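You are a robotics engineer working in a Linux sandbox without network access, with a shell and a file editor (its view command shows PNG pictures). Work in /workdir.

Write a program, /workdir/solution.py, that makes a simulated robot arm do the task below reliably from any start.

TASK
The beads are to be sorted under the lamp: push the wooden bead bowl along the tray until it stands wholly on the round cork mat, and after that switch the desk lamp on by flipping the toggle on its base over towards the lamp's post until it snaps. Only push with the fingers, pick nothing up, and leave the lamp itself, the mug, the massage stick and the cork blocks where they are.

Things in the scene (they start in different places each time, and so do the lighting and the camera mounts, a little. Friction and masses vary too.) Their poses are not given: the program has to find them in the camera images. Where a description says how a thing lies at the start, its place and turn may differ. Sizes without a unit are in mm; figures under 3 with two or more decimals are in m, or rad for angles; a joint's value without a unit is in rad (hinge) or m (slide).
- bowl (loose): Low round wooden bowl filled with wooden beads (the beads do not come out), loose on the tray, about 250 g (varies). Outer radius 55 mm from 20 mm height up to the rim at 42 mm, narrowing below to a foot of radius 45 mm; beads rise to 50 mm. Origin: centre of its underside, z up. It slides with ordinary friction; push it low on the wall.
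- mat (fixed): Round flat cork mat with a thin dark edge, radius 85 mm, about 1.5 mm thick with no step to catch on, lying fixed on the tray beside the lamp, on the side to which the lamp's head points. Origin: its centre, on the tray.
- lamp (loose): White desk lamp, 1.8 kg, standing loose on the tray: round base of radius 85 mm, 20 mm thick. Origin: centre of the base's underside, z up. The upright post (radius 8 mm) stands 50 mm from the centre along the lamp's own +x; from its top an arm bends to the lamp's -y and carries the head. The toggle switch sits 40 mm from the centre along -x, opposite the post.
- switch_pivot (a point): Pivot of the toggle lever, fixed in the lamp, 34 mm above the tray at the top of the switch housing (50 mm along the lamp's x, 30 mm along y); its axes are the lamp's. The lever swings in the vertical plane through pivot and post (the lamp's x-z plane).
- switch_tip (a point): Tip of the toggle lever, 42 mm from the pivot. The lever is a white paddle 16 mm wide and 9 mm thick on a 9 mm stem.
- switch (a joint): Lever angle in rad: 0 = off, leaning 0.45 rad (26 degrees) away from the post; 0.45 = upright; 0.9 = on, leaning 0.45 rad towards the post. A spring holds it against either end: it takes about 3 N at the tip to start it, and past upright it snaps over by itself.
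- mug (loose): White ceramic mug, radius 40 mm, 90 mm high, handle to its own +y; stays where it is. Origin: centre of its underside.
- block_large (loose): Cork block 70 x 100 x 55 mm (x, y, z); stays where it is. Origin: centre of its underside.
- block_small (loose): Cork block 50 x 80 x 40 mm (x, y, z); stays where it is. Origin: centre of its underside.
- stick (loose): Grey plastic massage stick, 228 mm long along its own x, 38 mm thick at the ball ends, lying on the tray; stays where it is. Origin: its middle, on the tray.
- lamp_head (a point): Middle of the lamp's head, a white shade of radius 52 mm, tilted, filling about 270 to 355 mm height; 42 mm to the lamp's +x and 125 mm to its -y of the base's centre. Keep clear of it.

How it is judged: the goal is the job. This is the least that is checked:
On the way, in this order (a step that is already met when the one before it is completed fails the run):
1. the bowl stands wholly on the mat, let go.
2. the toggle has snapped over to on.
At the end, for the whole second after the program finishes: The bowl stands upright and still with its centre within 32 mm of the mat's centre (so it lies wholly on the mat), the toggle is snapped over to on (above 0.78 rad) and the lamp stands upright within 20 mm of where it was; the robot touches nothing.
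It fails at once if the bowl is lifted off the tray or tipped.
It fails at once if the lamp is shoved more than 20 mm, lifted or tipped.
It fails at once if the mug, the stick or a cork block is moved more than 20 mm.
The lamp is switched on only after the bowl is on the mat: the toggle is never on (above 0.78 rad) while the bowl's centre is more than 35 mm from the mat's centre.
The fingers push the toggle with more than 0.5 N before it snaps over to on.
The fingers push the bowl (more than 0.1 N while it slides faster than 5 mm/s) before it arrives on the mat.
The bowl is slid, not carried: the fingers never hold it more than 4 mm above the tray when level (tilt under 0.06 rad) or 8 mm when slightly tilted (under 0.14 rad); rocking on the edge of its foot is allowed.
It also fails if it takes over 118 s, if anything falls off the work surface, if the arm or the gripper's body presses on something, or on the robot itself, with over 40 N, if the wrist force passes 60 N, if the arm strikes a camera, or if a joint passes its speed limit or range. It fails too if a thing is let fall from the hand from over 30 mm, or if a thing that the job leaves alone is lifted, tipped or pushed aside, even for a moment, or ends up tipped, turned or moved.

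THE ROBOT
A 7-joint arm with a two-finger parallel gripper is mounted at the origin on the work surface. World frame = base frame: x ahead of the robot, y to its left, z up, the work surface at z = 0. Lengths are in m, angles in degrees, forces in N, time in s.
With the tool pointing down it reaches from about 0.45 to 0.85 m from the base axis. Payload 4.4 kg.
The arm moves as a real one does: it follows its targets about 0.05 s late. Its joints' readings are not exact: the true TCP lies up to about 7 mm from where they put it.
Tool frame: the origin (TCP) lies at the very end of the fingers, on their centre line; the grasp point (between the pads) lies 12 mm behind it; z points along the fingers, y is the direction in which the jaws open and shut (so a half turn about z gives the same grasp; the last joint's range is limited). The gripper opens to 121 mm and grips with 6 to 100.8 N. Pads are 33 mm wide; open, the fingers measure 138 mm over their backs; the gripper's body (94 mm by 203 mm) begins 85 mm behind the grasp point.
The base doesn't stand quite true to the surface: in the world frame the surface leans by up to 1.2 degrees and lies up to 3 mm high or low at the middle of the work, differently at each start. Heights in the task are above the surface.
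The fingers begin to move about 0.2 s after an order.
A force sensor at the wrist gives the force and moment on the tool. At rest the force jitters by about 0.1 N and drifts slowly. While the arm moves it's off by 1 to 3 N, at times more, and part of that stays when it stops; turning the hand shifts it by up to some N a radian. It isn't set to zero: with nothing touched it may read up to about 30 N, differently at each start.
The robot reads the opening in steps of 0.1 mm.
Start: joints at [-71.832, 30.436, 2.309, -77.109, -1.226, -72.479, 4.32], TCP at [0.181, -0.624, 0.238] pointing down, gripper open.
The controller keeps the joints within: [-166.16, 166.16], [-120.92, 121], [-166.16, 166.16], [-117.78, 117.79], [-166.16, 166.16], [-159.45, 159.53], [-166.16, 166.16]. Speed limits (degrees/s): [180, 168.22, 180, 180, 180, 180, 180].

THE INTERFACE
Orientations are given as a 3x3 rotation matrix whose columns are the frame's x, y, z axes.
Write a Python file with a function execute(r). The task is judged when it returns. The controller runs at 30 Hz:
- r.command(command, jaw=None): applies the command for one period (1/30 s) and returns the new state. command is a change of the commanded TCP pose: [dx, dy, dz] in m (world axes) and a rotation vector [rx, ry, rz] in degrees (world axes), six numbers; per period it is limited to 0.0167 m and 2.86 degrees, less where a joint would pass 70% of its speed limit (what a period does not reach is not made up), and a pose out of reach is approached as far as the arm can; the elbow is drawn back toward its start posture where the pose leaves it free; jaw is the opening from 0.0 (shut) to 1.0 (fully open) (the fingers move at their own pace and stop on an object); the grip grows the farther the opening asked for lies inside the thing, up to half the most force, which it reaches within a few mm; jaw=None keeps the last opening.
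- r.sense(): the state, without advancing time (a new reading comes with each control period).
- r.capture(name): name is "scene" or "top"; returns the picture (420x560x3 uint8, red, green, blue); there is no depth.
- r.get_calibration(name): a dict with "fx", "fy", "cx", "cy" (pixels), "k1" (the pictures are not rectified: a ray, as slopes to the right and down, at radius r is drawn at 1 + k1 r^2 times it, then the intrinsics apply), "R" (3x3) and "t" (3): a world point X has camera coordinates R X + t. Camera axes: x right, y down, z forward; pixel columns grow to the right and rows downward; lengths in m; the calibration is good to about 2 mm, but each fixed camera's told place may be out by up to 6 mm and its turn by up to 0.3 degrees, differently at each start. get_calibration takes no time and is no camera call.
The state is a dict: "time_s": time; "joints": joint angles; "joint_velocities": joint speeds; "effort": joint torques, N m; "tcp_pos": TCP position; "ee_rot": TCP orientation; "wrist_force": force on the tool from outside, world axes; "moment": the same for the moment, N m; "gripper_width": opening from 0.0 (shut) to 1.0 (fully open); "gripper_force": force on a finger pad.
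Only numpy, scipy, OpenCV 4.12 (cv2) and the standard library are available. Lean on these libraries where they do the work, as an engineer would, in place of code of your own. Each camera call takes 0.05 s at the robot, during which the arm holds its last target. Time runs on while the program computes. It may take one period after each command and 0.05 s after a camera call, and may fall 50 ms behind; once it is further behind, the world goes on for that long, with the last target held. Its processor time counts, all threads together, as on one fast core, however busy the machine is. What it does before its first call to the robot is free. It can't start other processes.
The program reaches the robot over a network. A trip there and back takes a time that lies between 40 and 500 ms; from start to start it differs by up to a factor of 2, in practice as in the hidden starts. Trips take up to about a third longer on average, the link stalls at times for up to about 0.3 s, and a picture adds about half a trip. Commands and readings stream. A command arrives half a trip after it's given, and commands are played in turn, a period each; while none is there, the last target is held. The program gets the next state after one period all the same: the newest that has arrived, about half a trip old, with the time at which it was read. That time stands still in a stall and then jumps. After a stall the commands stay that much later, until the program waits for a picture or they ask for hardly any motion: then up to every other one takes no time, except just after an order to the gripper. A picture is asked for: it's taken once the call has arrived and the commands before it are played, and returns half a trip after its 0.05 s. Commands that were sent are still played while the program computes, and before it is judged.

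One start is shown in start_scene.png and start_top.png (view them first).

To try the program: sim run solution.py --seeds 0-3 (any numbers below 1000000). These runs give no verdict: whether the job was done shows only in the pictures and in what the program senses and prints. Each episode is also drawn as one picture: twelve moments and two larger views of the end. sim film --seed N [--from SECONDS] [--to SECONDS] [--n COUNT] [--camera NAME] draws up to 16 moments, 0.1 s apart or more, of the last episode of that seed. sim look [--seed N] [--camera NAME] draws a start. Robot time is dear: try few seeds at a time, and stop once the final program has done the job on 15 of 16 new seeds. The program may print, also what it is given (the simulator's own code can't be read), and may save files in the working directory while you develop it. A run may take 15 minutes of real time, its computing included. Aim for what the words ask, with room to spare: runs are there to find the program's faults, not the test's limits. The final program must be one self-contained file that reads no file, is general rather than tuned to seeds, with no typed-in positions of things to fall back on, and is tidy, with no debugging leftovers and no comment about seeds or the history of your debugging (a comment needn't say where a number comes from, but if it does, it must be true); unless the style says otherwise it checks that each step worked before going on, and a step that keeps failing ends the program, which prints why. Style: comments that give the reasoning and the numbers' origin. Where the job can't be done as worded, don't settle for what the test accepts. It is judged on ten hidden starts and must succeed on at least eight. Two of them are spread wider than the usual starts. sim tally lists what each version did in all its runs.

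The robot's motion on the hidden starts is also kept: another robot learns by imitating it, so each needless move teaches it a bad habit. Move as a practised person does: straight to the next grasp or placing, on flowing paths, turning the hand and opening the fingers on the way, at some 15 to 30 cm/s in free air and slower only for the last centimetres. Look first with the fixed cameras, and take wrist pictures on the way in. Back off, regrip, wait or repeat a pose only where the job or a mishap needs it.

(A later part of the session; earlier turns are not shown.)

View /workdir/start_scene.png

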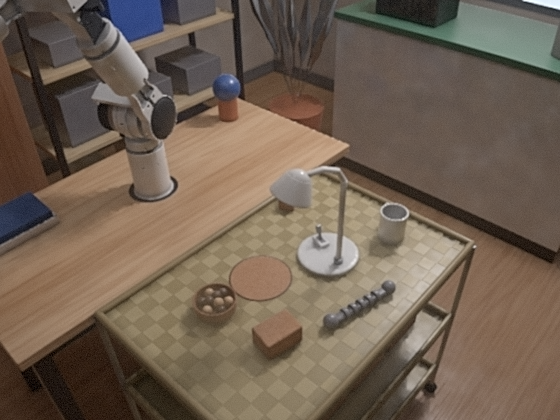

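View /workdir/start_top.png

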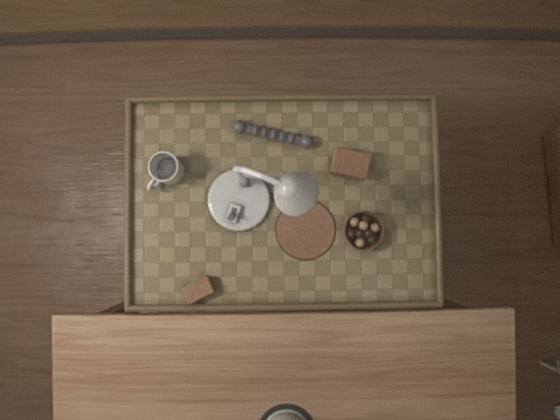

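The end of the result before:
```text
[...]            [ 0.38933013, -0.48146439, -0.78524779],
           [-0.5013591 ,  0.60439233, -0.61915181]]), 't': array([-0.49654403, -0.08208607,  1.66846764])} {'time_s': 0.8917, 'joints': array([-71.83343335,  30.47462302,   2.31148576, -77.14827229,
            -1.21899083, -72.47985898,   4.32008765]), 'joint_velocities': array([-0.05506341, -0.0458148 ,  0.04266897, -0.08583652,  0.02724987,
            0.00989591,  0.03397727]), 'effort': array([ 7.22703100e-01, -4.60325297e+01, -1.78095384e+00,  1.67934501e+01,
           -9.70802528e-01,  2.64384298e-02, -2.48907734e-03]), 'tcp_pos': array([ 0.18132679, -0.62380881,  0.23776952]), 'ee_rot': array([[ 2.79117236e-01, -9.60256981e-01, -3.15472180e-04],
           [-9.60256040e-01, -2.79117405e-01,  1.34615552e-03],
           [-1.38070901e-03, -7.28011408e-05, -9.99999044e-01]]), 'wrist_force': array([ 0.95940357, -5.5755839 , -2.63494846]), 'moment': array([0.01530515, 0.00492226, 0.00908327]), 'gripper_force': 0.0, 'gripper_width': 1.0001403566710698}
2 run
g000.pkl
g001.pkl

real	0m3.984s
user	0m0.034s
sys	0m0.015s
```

```bash
cd /workdir; mv dev/data/g000.pkl dev/data/s1.pkl; mv dev/data/g001.pkl dev/data/s0.pkl; cat > dev/grab.py <<'E'
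import numpy as np, pickle
def execute(r):
    d={}
    for n in ('top','scene'):
        d[n]=r.capture(n); d[n+'_cal']=r.get_calibration(n)
    d['state']=r.sense()
    k='%d'%(d['top_cal']['fx']*1e6)
    pickle.dump(d,open('/workdir/dev/data/tmp_%s.pkl'%k,'wb'))
    print('KEY',k, d['state']['time_s'])
E
cat > dev/ren.py <<'E'
import sys,re,os
seed=None
for l in sys.stdin:
    print(l,end='')
    m=re.match(r'seed (\d+)',l)
    if m: seed=m.group(1)
    m=re.search(r'KEY (\d+)',l)
    if m: os.rename(f'/workdir/dev/data/tmp_{m.group(1)}.pkl',f'/workdir/dev/data/{sys.argv[1]}{seed}.pkl')
E
sim run dev/grab.py --seeds 2,3,6,7,10,14,17,19 | python3 dev/ren.py s | grep -E "seed|KEY"
python3 -c "
import cv2,numpy as np,pickle
rows=[]
for s in (0,14):
    d=pickle.load(open(f'dev/data/s{s}.pkl','rb'))
    a=cv2.resize(d['top'][110:330,150:430,::-1],None,fx=3.3,fy=3.3,interpolation=cv2.INTER_CUBIC)
    b=cv2.resize(d['scene'][140:360,160:440,::-1],None,fx=3.3,fy=3.3,interpolation=cv2.INTER_CUBIC)
    rows.append(np.hstack([a,b]))
cv2.imwrite('dev/z.png',np.vstack(rows))"
```

View /workdir/dev/z.png

```text
seed 2: ran (2.72 s)
    KEY 481477959 1.1833
seed 3: ran (2.35 s)
    KEY 481477959 0.9
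Traceback (most recent call last):
  File "/workdir/dev/ren.py", line 8, in <module>
    if m: os.rename(f'/workdir/dev/data/tmp_{m.group(1)}.pkl',f'/workdir/dev/data/{sys.argv[1]}{seed}.pkl')
          ~~~~~~~~~^^^^^^^^^^^^^^^^^^^^^^^^^^^^^^^^^^^^^^^^^^^^^^^^^^^^^^^^^^^^^^^^^^^^^^^^^^^^^^^^^^^^^^^^
FileNotFoundError: [Errno 2] No such file or directory: '/workdir/dev/data/tmp_481477959.pkl' -> '/workdir/dev/data/s3.pkl'
Traceback (most recent call last):
  File "<string>", line 5, in <module>
    d=pickle.load(open(f'dev/data/s{s}.pkl','rb'))
                  ~~~~^^^^^^^^^^^^^^^^^^^^^^^^^^^
FileNotFoundError: [Errno 2] No such file or directory: 'dev/data/s14.pkl'
```

```text
The path /workdir/dev/z.png does not exist. Please provide a valid path.
```

```bash
cd /workdir; rm dev/data/s2.pkl; sed -i "s/d\['top_cal'\]\['fx'\]\*1e6/d['top_cal']['t'][2]*1e9/" dev/grab.py
sim run dev/grab.py --seeds 2,3,6,7,10,14,17,19 > dev/o.txt; python3 dev/ren.py s <dev/o.txt| grep -E "seed|KEY"
python3 -c "
import cv2,numpy as np,pickle
rows=[]
for s in (0,14):
    d=pickle.load(open(f'dev/data/s{s}.pkl','rb'))
    a=cv2.resize(d['top'][110:330,150:430,::-1],None,fx=3.3,fy=3.3,interpolation=cv2.INTER_CUBIC)
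    b=cv2.resize(d['scene'][140:360,160:440,::-1],None,fx=3.3,fy=3.3,interpolation=cv2.INTER_CUBIC)
    rows.append(np.hstack([a,b]))
cv2.imwrite('dev/z.png',np.vstack(rows))"
```

View /workdir/dev/z.png

```text
seed 2: ran (2.72 s)
    KEY 1303416698 1.1833
seed 3: ran (2.35 s)
    KEY 1310095056 0.9
seed 6: ran (2.9 s)
    KEY 1317137174 1.3833
seed 7: ran (2.61 s)
    KEY 1276481095 1.1167
seed 10: ran (2.4 s)
    KEY 1347248404 0.9083
seed 14: ran (2.86 s)
    KEY 1316036474 1.2417
seed 17: ran (2.72 s)
    KEY 1311299269 1.1833
seed 19: ran (2.61 s)
    KEY 1299915993 1.1083
```

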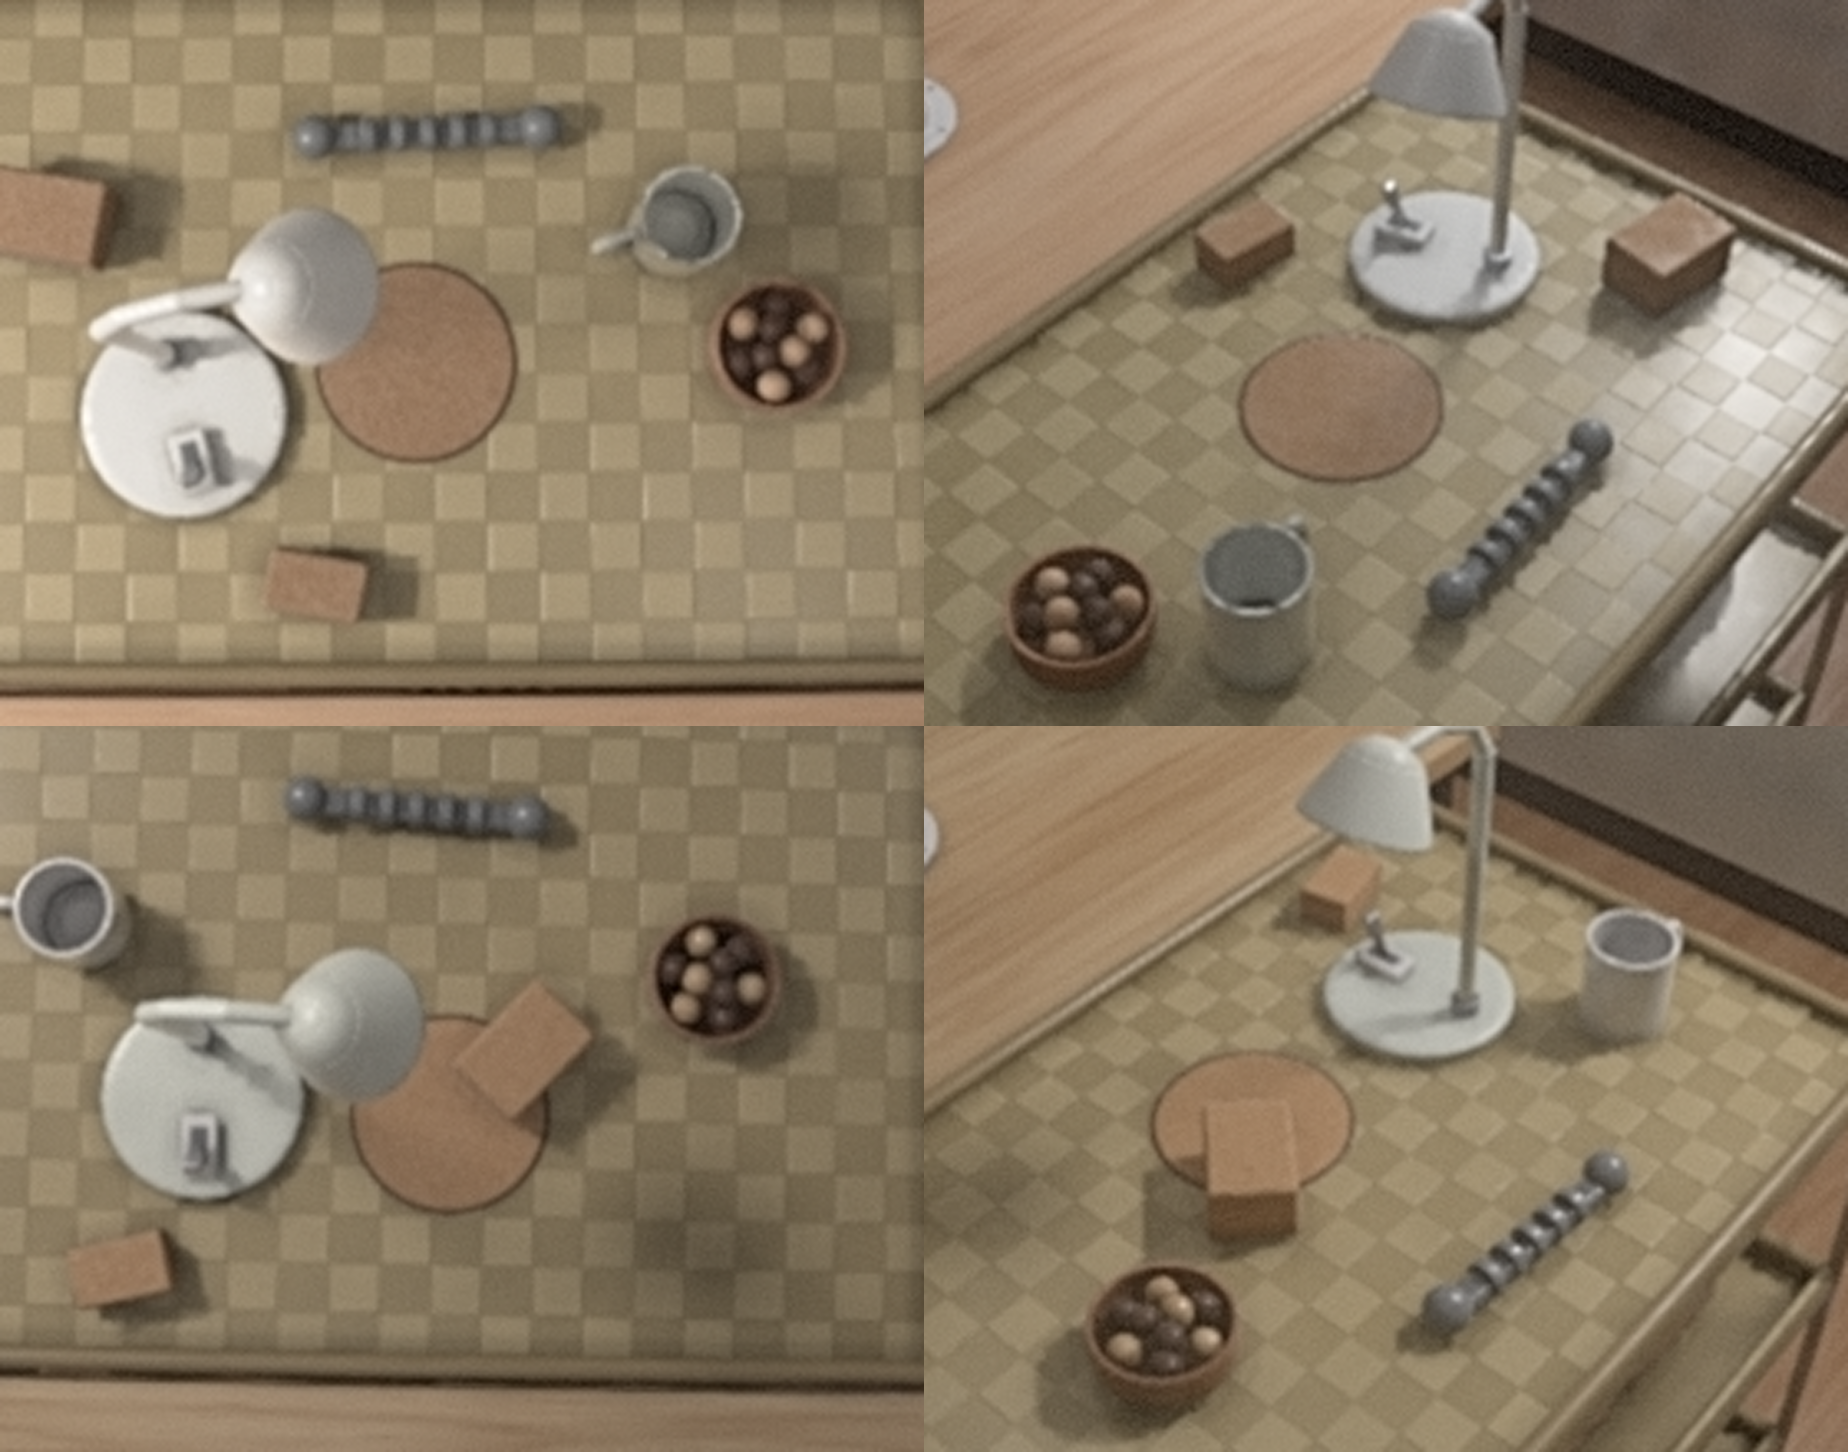

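```bash
cd /workdir; for s in $(seq 24 95); do p=$(sim look --seed $s --camera top | awk '{print $2}'); mv $p dev/looks/top_$s.png; done
python3 -c "
import cv2,numpy as np
for k in range(2):
  ims=[]
  for s in range(20+k*36,20+k*36+36):
    m=cv2.imread(f'dev/looks/top_{s}.png')[85:330,110:455].copy(); cv2.putText(m,str(s),(3,15),0,.5,(255,255,255)); ims.append(m)
  cv2.imwrite(f'dev/sheet{k}.png',np.vstack([np.hstack(ims[i*6:i*6+6]) for i in range(6)]))"
```

View /workdir/dev/sheet0.png

View /workdir/dev/sheet1.png

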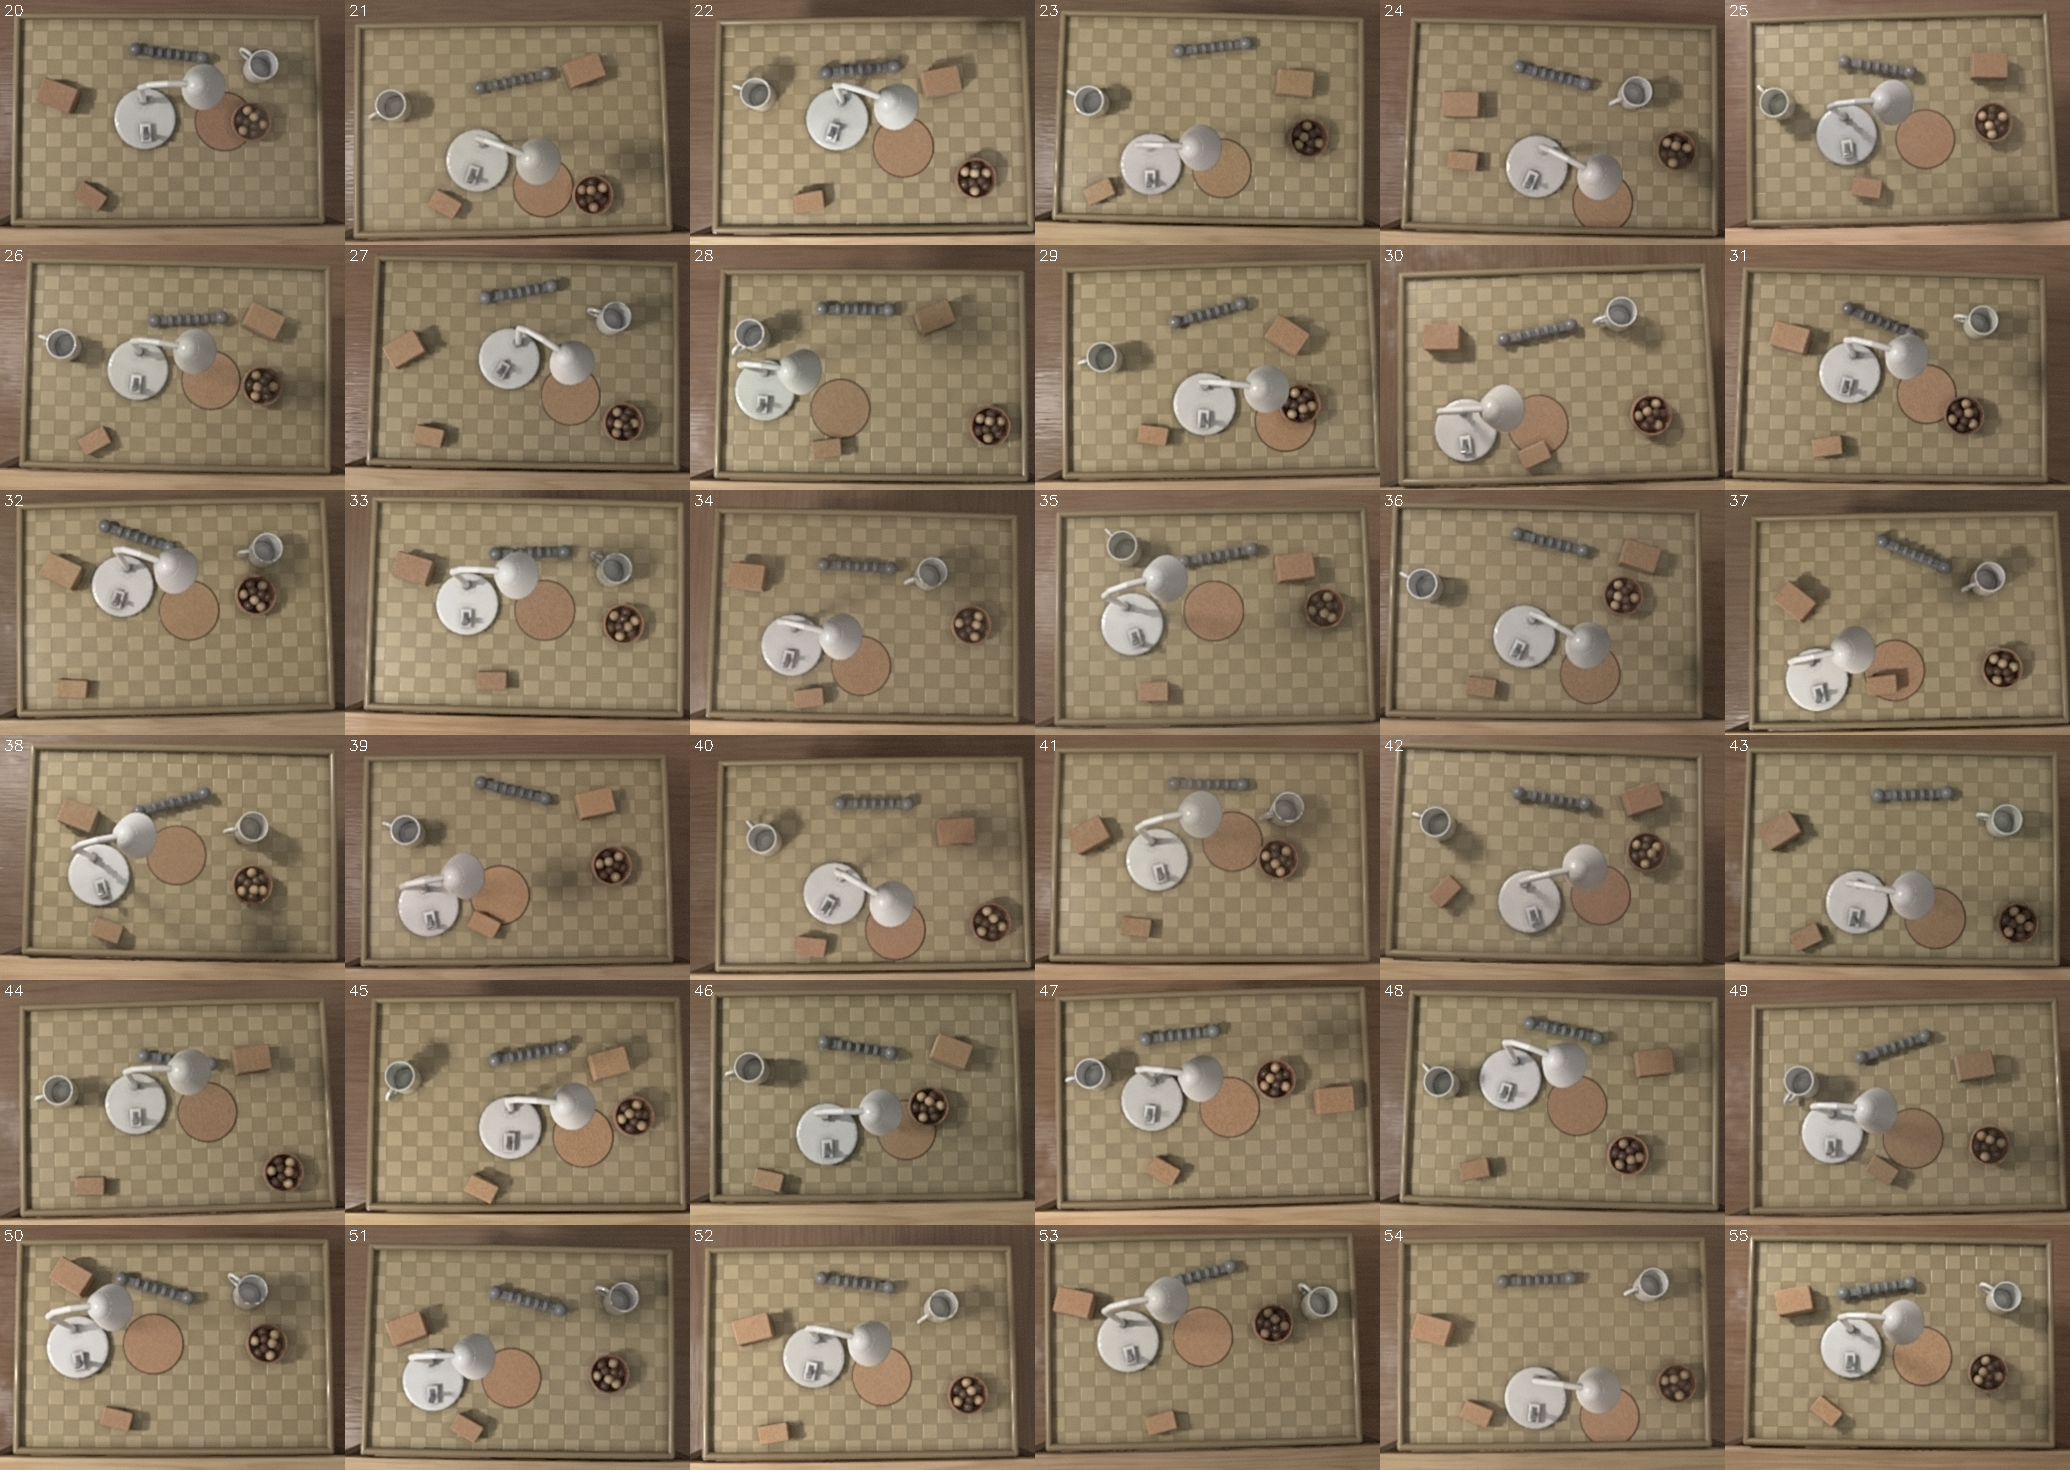

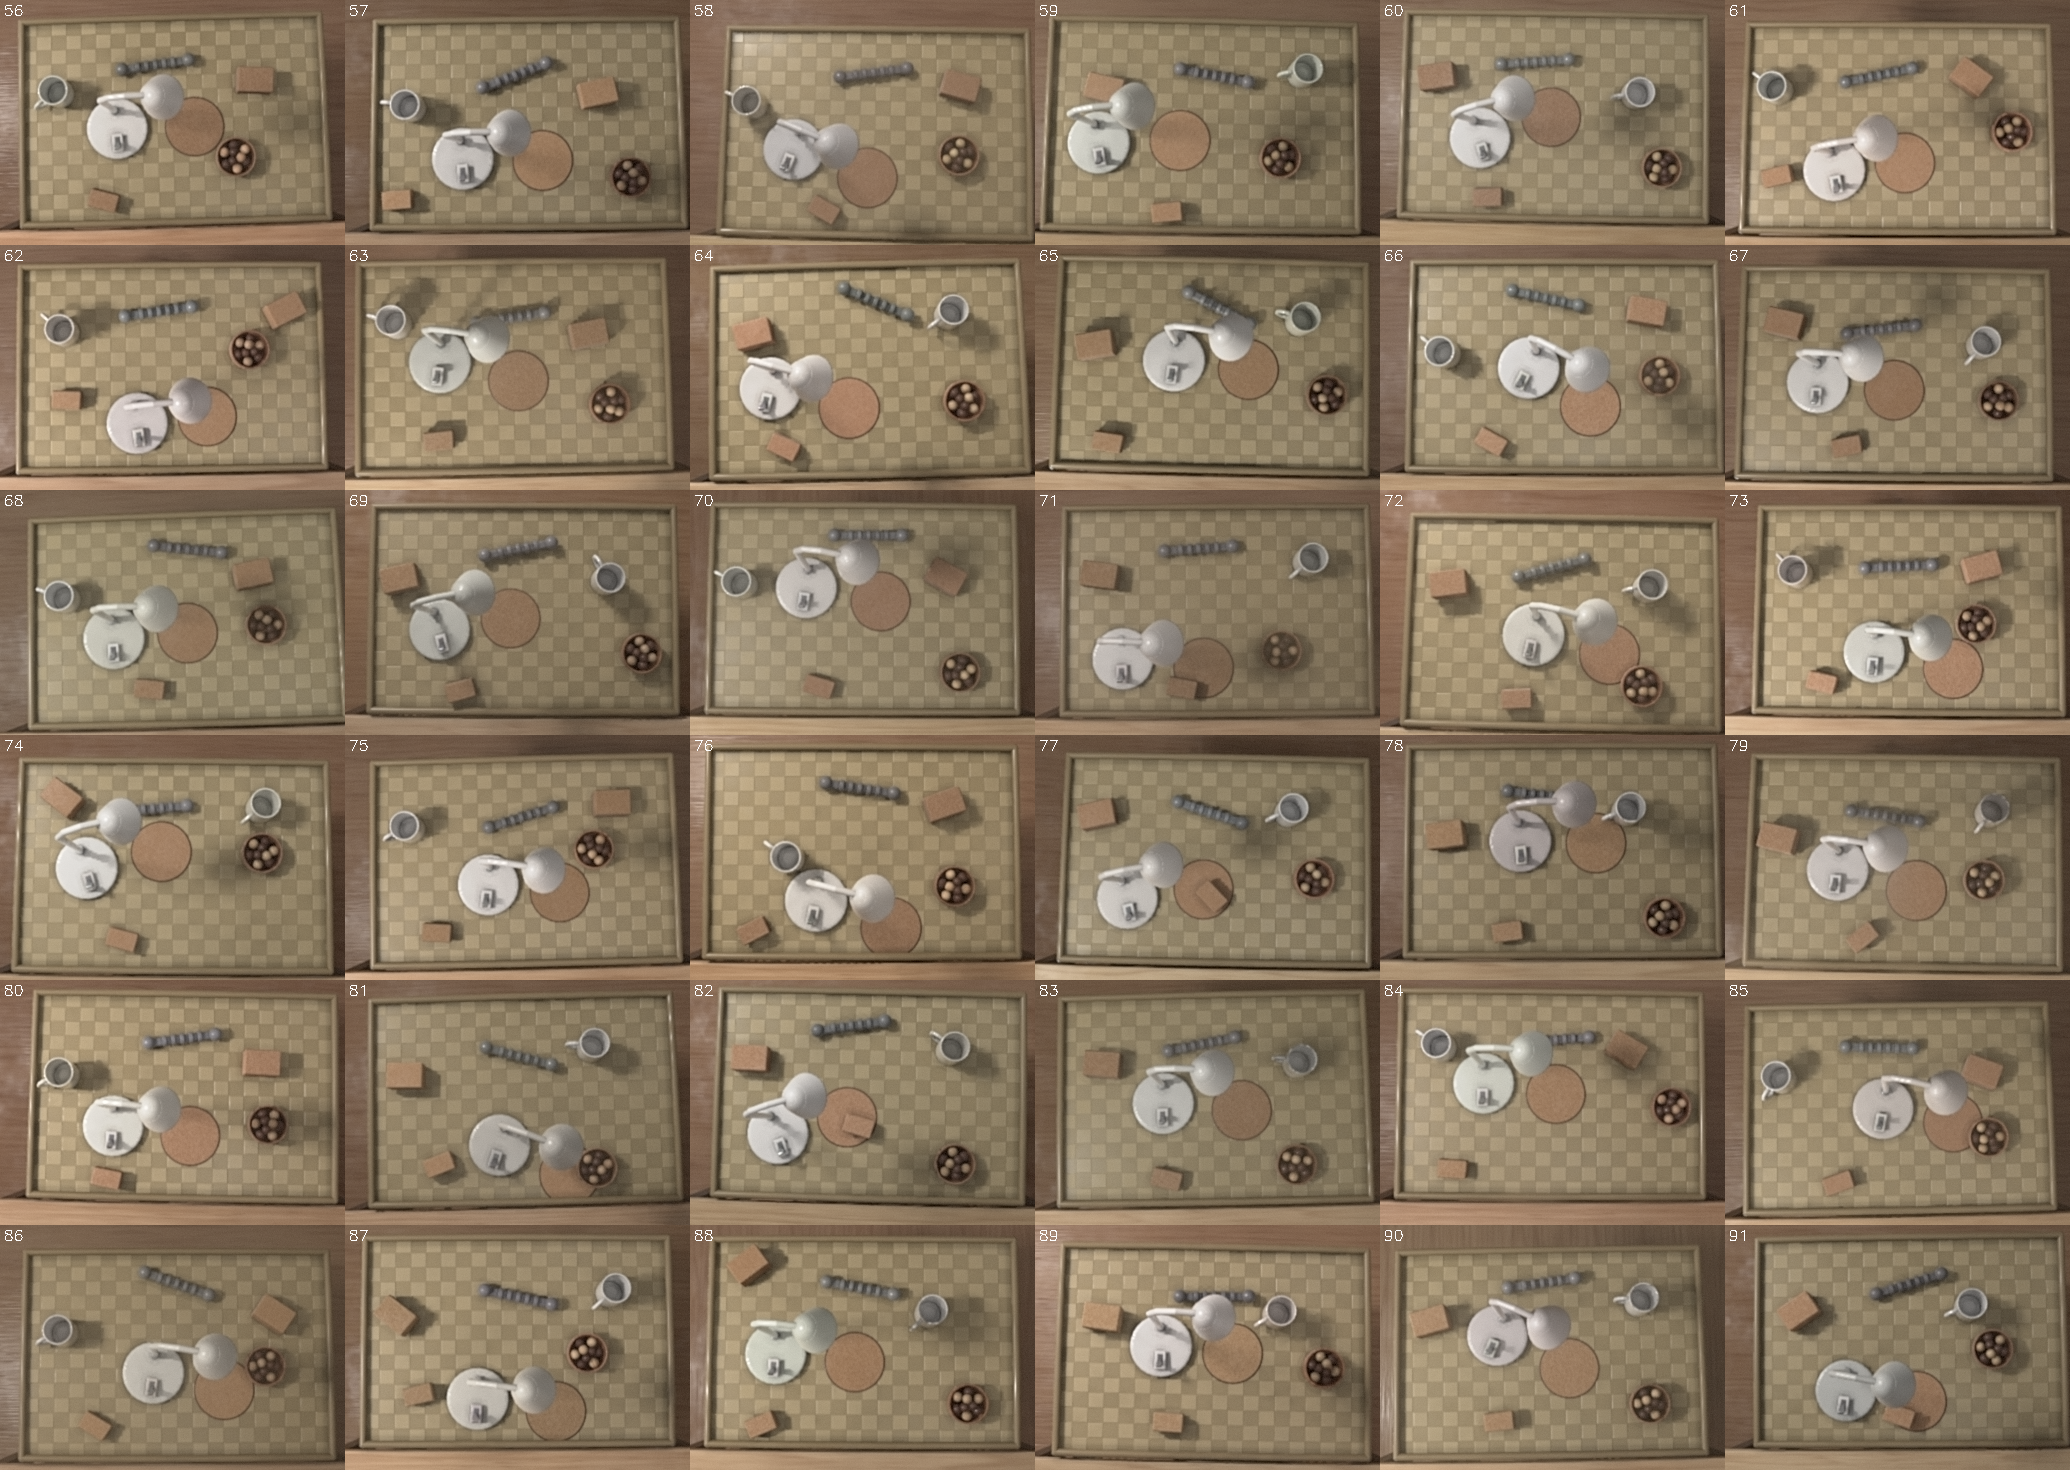

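```bash
cd /workdir; cat > dev/probe.py <<'E'
import numpy as np, pickle
from scipy.spatial.transform import Rotation as Ro
def execute(r):
    s=r.sense(); P=[s['tcp_pos'].copy(),Ro.from_matrix(s['ee_rot'])]
    log=[];pics=[]
    def ori(yaw,tx=0,ty=0):
        return Ro.from_euler('xy',[tx,ty],degrees=True)*Ro.from_euler('z',yaw,degrees=True)*Ro.from_euler('x',180,degrees=True)
    def go(p,R,T,jaw=None,lin=False):
        n=int(T*30); p=np.array(p); dp=p-P[0]; dr=(R*P[1].inv()).as_rotvec(degrees=True)
        u=np.linspace(0,1,n+1); u=u if lin else u*u*(3-2*u)
        for k,d in enumerate(np.diff(u)):
            st=r.command(np.r_[dp*d,dr*d],jaw); st['cmd']=P[0]+dp*u[k+1]; log.append(st)
        P[0]=p;P[1]=R
    def snap():
        go(P[0],P[1],0.2)
        pics.append((r.capture('top'),r.capture('scene'),r.sense()))
    go([.5,-.3,.15],ori(-45),2.2,0.5); snap()
    go([.48,-.25,.10],ori(45),1.5,0.5); snap()
    go([.48,-.25,.10],ori(-50,0,-40),2.0,0.0); snap()
    go([.48,-.25,.12],ori(0,0,10),1.5,0.0); go(P[0],P[1],.5)
    go([.53,-.25,.12],P[1],2,0.0,True); go(P[0],P[1],.5)
    go([.34,-.2,.06+.04],ori(-90,20,0),2.0,0.5); snap()
    pickle.dump((log,pics,r.get_calibration('top'),r.get_calibration('scene')),open('/workdir/dev/probe.pkl','wb'))
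E
sim run dev/probe.py --seeds 0
python3 -c "
import cv2,numpy as np,pickle
log,pics,a,b=pickle.load(open('dev/probe.pkl','rb'))
rows=[]
for t,s,st in pics:
    print(st['tcp_pos'],st['joints'],st['gripper_width'])
    rows.append(np.vstack([cv2.resize(t[150:420,240:480,::-1],None,fx=2,fy=2,interpolation=cv2.INTER_CUBIC),cv2.resize(s[0:380,60:300,::-1],None,fx=2,fy=2,interpolation=cv2.INTER_CUBIC)]))
cv2.imwrite('dev/z.png',np.hstack(rows))"
```

View /workdir/dev/z.png

```text
seed 0: ran (19.98 s)
  peaks (forces smoothed over 0.04 s; joint_speed as a share of its limit): {'wrist_N': 3.29, 'joint_speed': 0.71}
seed 0 drawn, picture: /workdir/pics/film_18_0.png
1 run
[ 0.49996968 -0.30015039  0.15045045] [-31.8019811   27.1786715    6.59567424 -96.47523725  -3.63814699
 -56.50441573  21.07995441] 0.49945508586525755
[ 0.47992392 -0.25008131  0.10042902] [ -35.91305229   25.65796471   16.86099214 -108.46793169   -9.7951874
  -47.23997057  -58.09000651] 0.49945508586525755
[ 0.47891158 -0.25300979  0.09745719] [  -4.47678233   65.30472155  -77.4961781  -117.76032352  104.04416369
  -90.16944406  -77.18828953] 0.0036905548216644647
[ 0.33782705 -0.2026175   0.09452265] [ -26.05673351   33.90247069  -23.68178318 -106.4979897    31.89253479
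  -65.44586888   18.4418455 ] 0.49945508586525755
```

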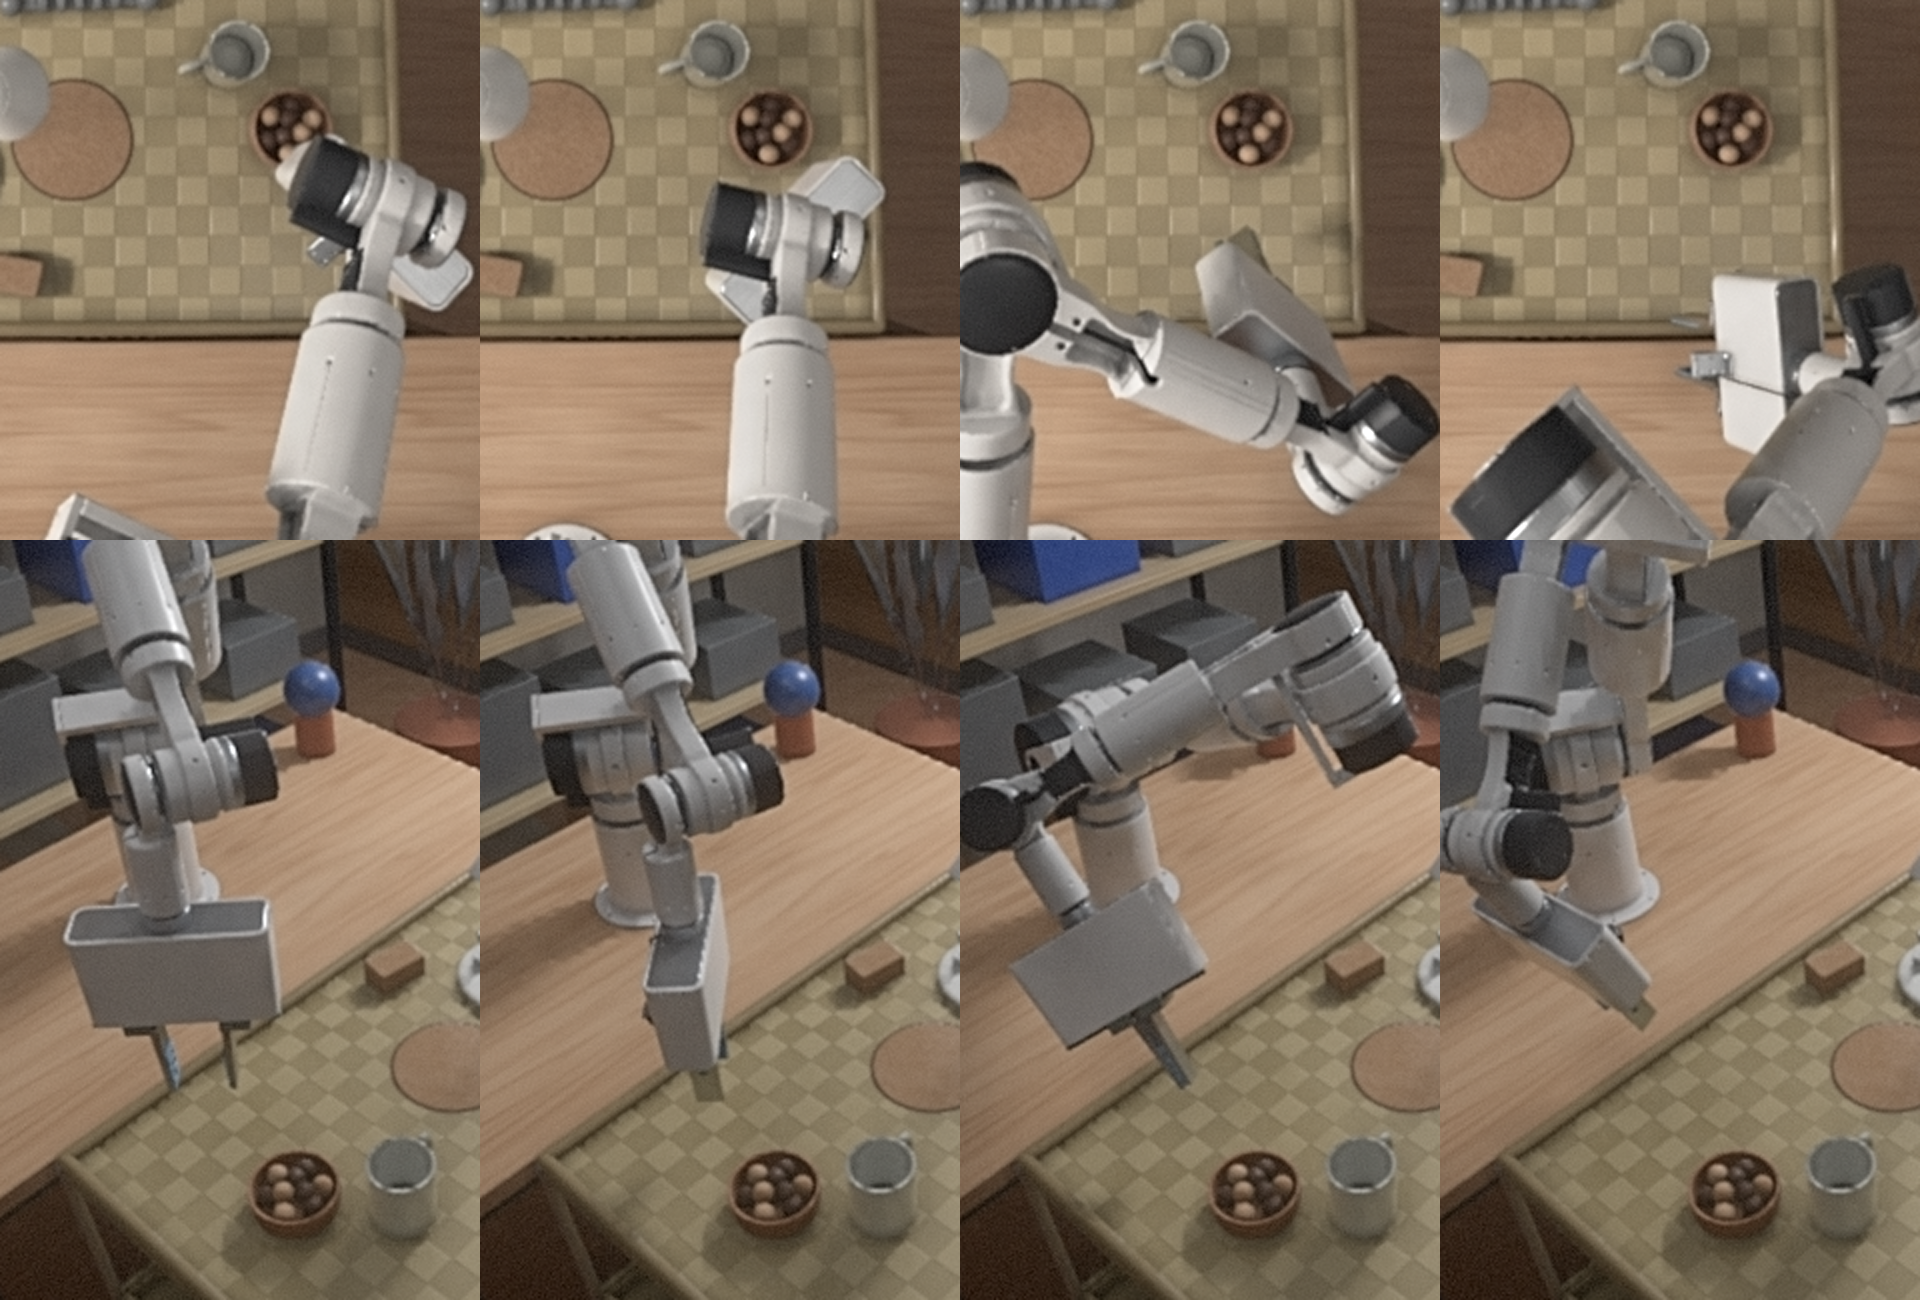

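```bash
cd /workdir; cat > dev/kin.py <<'E'
import numpy as np,pickle,cv2
from scipy.optimize import least_squares
from scipy.spatial.transform import Rotation as Ro
np.set_printoptions(precision=4,suppress=True,linewidth=160)
log,pics,a,b=pickle.load(open('dev/probe.pkl','rb'))
Q=np.radians([s['joints'] for s in log]);P=np.array([s['tcp_pos'] for s in log]);R=np.array([s['ee_rot'] for s in log])
import itertools
def rots(Q,sg):
    M=np.tile(np.eye(3),(len(Q),1,1));out=[M]
    for i in range(7):
        ax=np.array([0,0,1.]) if i%2==0 else np.array([0,1.,0])
        M=M@Ro.from_rotvec(np.outer(Q[:,i]*sg[i],ax)).as_matrix();out.append(M)
    return out
best=[]
for sg in itertools.product([1,-1],repeat=7):
    M=rots(Q[::10],sg)[-1]; E=np.swapaxes(M,1,2)@R[::10]; best.append((E.std(0).max(),sg,E.mean(0)))
best.sort(key=lambda x:x[0]); print(best[:2])
for _,sg,E in best[:2]:
  Ms=rots(Q,sg)
  A=np.concatenate([m for m in Ms],2).reshape(-1,24)
  cols=[2,3,4,6,8,9,10,12,14,15,16,18,20,21,22]
  x=np.linalg.lstsq(A[:,cols],P.ravel(),rcond=None)[0];f=np.zeros(24);f[cols]=x;print(sg,f.reshape(8,3),np.abs(A@f-P.ravel()).max())
t=np.array([s['time_s'] for s in log]);F=np.array([s['wrist_force'] for s in log]);C=np.array([s['cmd'] for s in log])
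for i in range(0,len(log),6): print(i,round(t[i],2),P[i],C[i]-P[i],F[i].round(2),np.array(log[i]['moment']).round(3))
E
python3 dev/kin.py
```

```text
[(np.float64(2.456940334069351e-16), (1, 1, 1, -1, 1, -1, 1), array([[-1., -0., -0.],
       [ 0., -1., -0.],
       [-0., -0.,  1.]])), (np.float64(0.301427418244456), (1, 1, 1, 1, -1, -1, -1), array([[ 0.9076, -0.0665,  0.0004],
       [-0.017 , -0.9273,  0.0081],
       [ 0.0039,  0.012 , -0.9215]]))]
(1, 1, 1, -1, 1, -1, 1) [[ 0.      0.      0.287 ]
 [ 0.      0.0827  0.    ]
 [-0.      0.      0.521 ]
 [ 0.     -0.0703  0.    ]
 [ 0.      0.      0.4001]
 [-0.     -0.0504  0.    ]
 [ 0.      0.      0.3758]
 [-0.     -0.      0.    ]] 8.881784197001252e-16
(1, 1, 1, 1, -1, -1, -1) [[ 0.      0.      0.1085]
 [ 0.023   0.1714  0.    ]
 [-0.0661  0.      0.2743]
 [ 0.904  -0.1283  0.    ]
 [ 0.3262  0.      0.459 ]
 [-0.2953 -0.0679  0.    ]
 [ 0.08    0.     -0.0167]
 [-0.0117 -0.0135  0.    ]] 0.06737161602281516
0 0.0 [ 0.1815 -0.6241  0.238 ] [ 0.0002  0.0002 -0.0001] [ 3.    5.78 -9.69] [ 0.195 -0.009  0.053]
6 0.0 [ 0.1815 -0.6241  0.238 ] [ 0.01    0.0102 -0.0028] [ 3.    5.78 -9.69] [ 0.195 -0.009  0.053]
12 0.23 [ 0.1815 -0.6241  0.238 ] [ 0.0322  0.0328 -0.0089] [ 2.97  5.77 -9.74] [0.198 0.001 0.057]
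18 0.42 [ 0.184  -0.6215  0.237 ] [ 0.0614  0.0625 -0.0167] [ 1.83  4.91 -9.09] [0.127 0.063 0.067]
24 0.61 [ 0.1985 -0.6059  0.2332] [ 0.0854  0.0861 -0.0235] [ 1.64  5.51 -9.32] [0.147 0.063 0.047]
30 0.78 [ 0.2225 -0.5821  0.2273] [ 0.1038  0.1053 -0.0293] [ 1.39  5.54 -9.37] [0.17  0.032 0.049]
36 0.98 [ 0.2553 -0.5488  0.2184] [ 0.1143  0.116  -0.0324] [  1.23   5.22 -10.01] [0.175 0.046 0.054]
42 1.23 [ 0.3076 -0.4955  0.2042] [ 0.1034  0.1049 -0.0296] [ 2.04  6.12 -9.89] [0.172 0.037 0.052]
48 1.39 [ 0.3418 -0.4606  0.1949] [ 0.1057  0.1072 -0.0304] [ 1.83  6.55 -9.95] [0.169 0.029 0.045]
54 1.64 [ 0.3953 -0.4061  0.1807] [ 0.0811  0.0821 -0.0242] [ 2.15  6.06 -8.26] [0.174 0.02  0.044]
60 1.84 [ 0.4344 -0.3664  0.1702] [ 0.0604  0.0611 -0.0187] [ 1.85  6.04 -9.94] [0.19  0.016 0.057]
66 1.98 [ 0.458  -0.3419  0.1633] [ 0.042   0.0419 -0.0133] [ 1.75  5.62 -9.58] [ 0.169 -0.017  0.034]
72 3.59 [ 0.5    -0.3001  0.1504] [ 0.      0.0002 -0.0005] [ 0.95  5.83 -9.75] [0.151 0.042 0.038]
78 3.72 [ 0.5    -0.3001  0.1504] [-0.0013  0.0034 -0.0037] [ 0.79  5.67 -9.74] [0.149 0.049 0.054]
84 3.92 [ 0.5    -0.3001  0.1505] [-0.004   0.0102 -0.0106] [ 0.94  5.71 -9.83] [0.142 0.043 0.052]
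90 4.2 [ 0.5005 -0.2992  0.1502] [-0.0081  0.0184 -0.0195] [ 1.5   5.59 -8.85] [0.154 0.022 0.032]
96 4.41 [ 0.4986 -0.2944  0.145 ] [-0.0102  0.0235 -0.0242] [ 0.1   6.03 -9.4 ] [0.129 0.054 0.029]
102 4.53 [ 0.497  -0.29    0.1409] [-0.0124  0.0285 -0.0293] [ 0.46  5.83 -9.88] [0.096 0.057 0.041]
108 4.78 [ 0.4924 -0.2786  0.1296] [-0.0108  0.0244 -0.0254] [-1.44  3.5  -9.45] [0.074 0.058 0.05 ]
114 4.97 [ 0.4885 -0.269   0.12  ] [-0.0084  0.0187 -0.0197] [-1.07  3.18 -9.25] [0.027 0.051 0.017]
120 5.2 [ 0.4843 -0.2583  0.1094] [-0.0043  0.0083 -0.0094] [ -1.59   1.22 -10.46] [0.007 0.029 0.026]
126 6.92 [ 0.4799 -0.2501  0.1004] [ 0.0001  0.0001 -0.0004] [-1.46  0.8  -9.78] [-0.024 -0.004  0.014]
132 7.02 [ 0.4799 -0.2501  0.1004] [ 0.0001  0.0001 -0.0004] [-1.29  0.94 -9.81] [-0.027  0.004  0.012]
138 7.32 [ 0.48   -0.25    0.1004] [ 0.     -0.     -0.0004] [-1.39  0.74 -9.78] [-0.054  0.019  0.001]
144 7.53 [ 0.4802 -0.2495  0.1   ] [-0.0002 -0.0005  0.    ] [-1.44  1.37 -9.93] [-0.064  0.042 -0.001]
150 7.66 [ 0.4813 -0.2493  0.1001] [-0.0013 -0.0007 -0.0001] [-1.43  1.3  -9.82] [-0.095  0.06   0.009]
156 7.93 [ 0.4815 -0.2496  0.1003] [-0.0015 -0.0004 -0.0003] [-1.45  3.2  -9.74] [-0.225  0.28   0.021]
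162 8.09 [ 0.4814 -0.2499  0.1004] [-0.0014 -0.0001 -0.0004] [-1.47  3.2  -9.92] [-0.266  0.452  0.054]
168 8.32 [ 0.4814 -0.2505  0.1007] [-0.0014  0.0005 -0.0007] [ 0.44  3.41 -9.95] [-0.288  0.514  0.048]
174 8.52 [ 0.4818 -0.2499  0.1017] [-0.0018 -0.0001 -0.0017] [ -0.67   5.17 -10.97] [-0.252  0.908  0.081]
180 8.73 [ 0.4809 -0.2532  0.1033] [-0.0009  0.0032 -0.0033] [  0.99   5.4  -10.01] [-0.142  1.091  0.134]
186 8.9 [ 0.48   -0.2521  0.1029] [-0.      0.0021 -0.0029] [  0.68   5.14 -10.57] [-0.088  1.192  0.146]
192 10.52 [ 0.4789 -0.253   0.0975] [0.0011 0.003  0.003 ] [  1.4    5.6  -10.16] [-0.039  1.242  0.143]
198 10.73 [ 0.4789 -0.253   0.0975] [0.0011 0.003  0.0051] [  1.35   5.59 -10.36] [-0.04   1.239  0.147]
204 10.94 [ 0.4788 -0.2529  0.0974] [0.0012 0.0029 0.0084] [ 1.63  5.42 -9.99] [-0.044  1.231  0.149]
210 11.08 [ 0.4766 -0.2527  0.0958] [0.0034 0.0027 0.0138] [ -0.13   5.76 -12.03] [-0.066  1.428  0.149]
216 11.34 [ 0.4775 -0.2523  0.0988] [0.0025 0.0023 0.0148] [  0.28   5.79 -10.75] [-0.115  1.062  0.14 ]
222 11.52 [ 0.4773 -0.2528  0.1021] [0.0027 0.0028 0.0149] [ -0.24   4.87 -10.69] [-0.191  0.79   0.106]
228 11.73 [ 0.4771 -0.2533  0.1065] [0.0029 0.0033 0.0128] [ 0.42  4.05 -9.39] [-0.181  0.392  0.065]
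234 11.95 [ 0.4775 -0.2531  0.1109] [0.0025 0.0031 0.0091] [ 0.29  3.73 -9.64] [-0.119  0.001  0.027]
240 12.14 [ 0.4776 -0.2528  0.1134] [0.0024 0.0028 0.0066] [-0.48  3.74 -9.36] [-0.031 -0.251  0.006]
246 12.25 [ 0.4777 -0.2526  0.1144] [0.0023 0.0026 0.0056] [-0.77  4.37 -8.92] [ 0.018 -0.388 -0.01 ]
252 12.55 [ 0.4786 -0.2519  0.1156] [0.0047 0.0019 0.0044] [-1.14  3.73 -8.65] [ 0.066 -0.444 -0.032]
258 12.74 [ 0.4785 -0.2521  0.1162] [0.0098 0.0021 0.0038] [-1.24  3.49 -8.75] [ 0.048 -0.436 -0.023]
264 12.92 [ 0.4785 -0.2522  0.1162] [0.0148 0.0022 0.0038] [-1.29  3.6  -8.88] [ 0.049 -0.425 -0.028]
270 13.1 [ 0.4809 -0.252   0.1161] [0.0174 0.002  0.0039] [-1.32  3.84 -9.06] [ 0.056 -0.416 -0.006]
276 13.3 [ 0.486  -0.2521  0.1158] [0.0174 0.0021 0.0042] [-1.22  3.34 -9.14] [ 0.055 -0.43  -0.015]
282 13.45 [ 0.4899 -0.2524  0.1152] [0.0185 0.0024 0.0048] [-1.61  3.93 -8.36] [ 0.055 -0.425 -0.012]
288 13.75 [ 0.4974 -0.2527  0.1146] [0.016  0.0027 0.0054] [-1.52  3.65 -8.73] [ 0.047 -0.432 -0.02 ]
294 13.92 [ 0.5018 -0.2528  0.1146] [0.0166 0.0028 0.0054] [-1.56  3.23 -8.62] [ 0.064 -0.411 -0.017]
300 14.14 [ 0.5072 -0.2528  0.1146] [0.0161 0.0028 0.0054] [-1.34  3.77 -9.04] [ 0.05  -0.434 -0.016]
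306 14.34 [ 0.5122 -0.2528  0.1146] [0.0161 0.0028 0.0054] [-1.5   3.5  -8.78] [ 0.045 -0.425 -0.01 ]
312 14.52 [ 0.5168 -0.2528  0.1146] [0.0132 0.0028 0.0054] [-1.41  3.62 -8.51] [ 0.062 -0.432 -0.002]
318 14.74 [ 0.5223 -0.2529  0.1145] [0.0077 0.0029 0.0055] [-1.49  3.41 -8.97] [ 0.057 -0.433 -0.016]
324 14.94 [ 0.5276 -0.253   0.1145] [0.0022 0.0031 0.0055] [-1.25  3.23 -8.64] [ 0.052 -0.463 -0.015]
330 15.12 [ 0.5282 -0.2528  0.1149] [-0.0053  0.0047  0.0044] [-1.43  3.52 -8.73] [ 0.05  -0.426 -0.018]
336 15.31 [ 0.5279 -0.2528  0.1149] [-0.0208  0.0088  0.0027] [-1.53  3.53 -8.77] [ 0.053 -0.422 -0.018]
342 15.53 [ 0.5272 -0.2524  0.1145] [-0.0423  0.0142  0.0007] [-1.23  3.49 -8.83] [ 0.064 -0.449 -0.02 ]
348 15.75 [ 0.5181 -0.2506  0.1135] [-0.0596  0.0194 -0.001 ] [-0.05  3.53 -8.8 ] [ 0.012 -0.469 -0.003]
354 15.92 [ 0.504  -0.2469  0.1119] [-0.0738  0.0232 -0.0024] [ 0.18  4.44 -9.25] [-0.041 -0.477 -0.01 ]
360 16.07 [ 0.4879 -0.2421  0.1099] [-0.0855  0.0257 -0.0034] [ 0.41  4.08 -8.41] [-0.115 -0.46  -0.021]
366 16.31 [ 0.456  -0.2331  0.1067] [-0.0788  0.0233 -0.0028] [ 0.38  4.45 -8.26] [-0.259 -0.416 -0.02 ]
372 16.52 [ 0.4264 -0.2255  0.1037] [-0.0695  0.0211 -0.0019] [ 0.86  6.44 -7.83] [-0.408 -0.367 -0.021]
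378 16.73 [ 0.3961 -0.2177  0.1006] [-0.0524  0.0167 -0.0002] [ 2.05  6.61 -7.99] [-0.487 -0.266 -0.003]
384 16.93 [ 0.3713 -0.2113  0.0981] [-0.0313  0.0113  0.0019] [ 3.31  5.01 -8.43] [-0.564 -0.17  -0.004]
```

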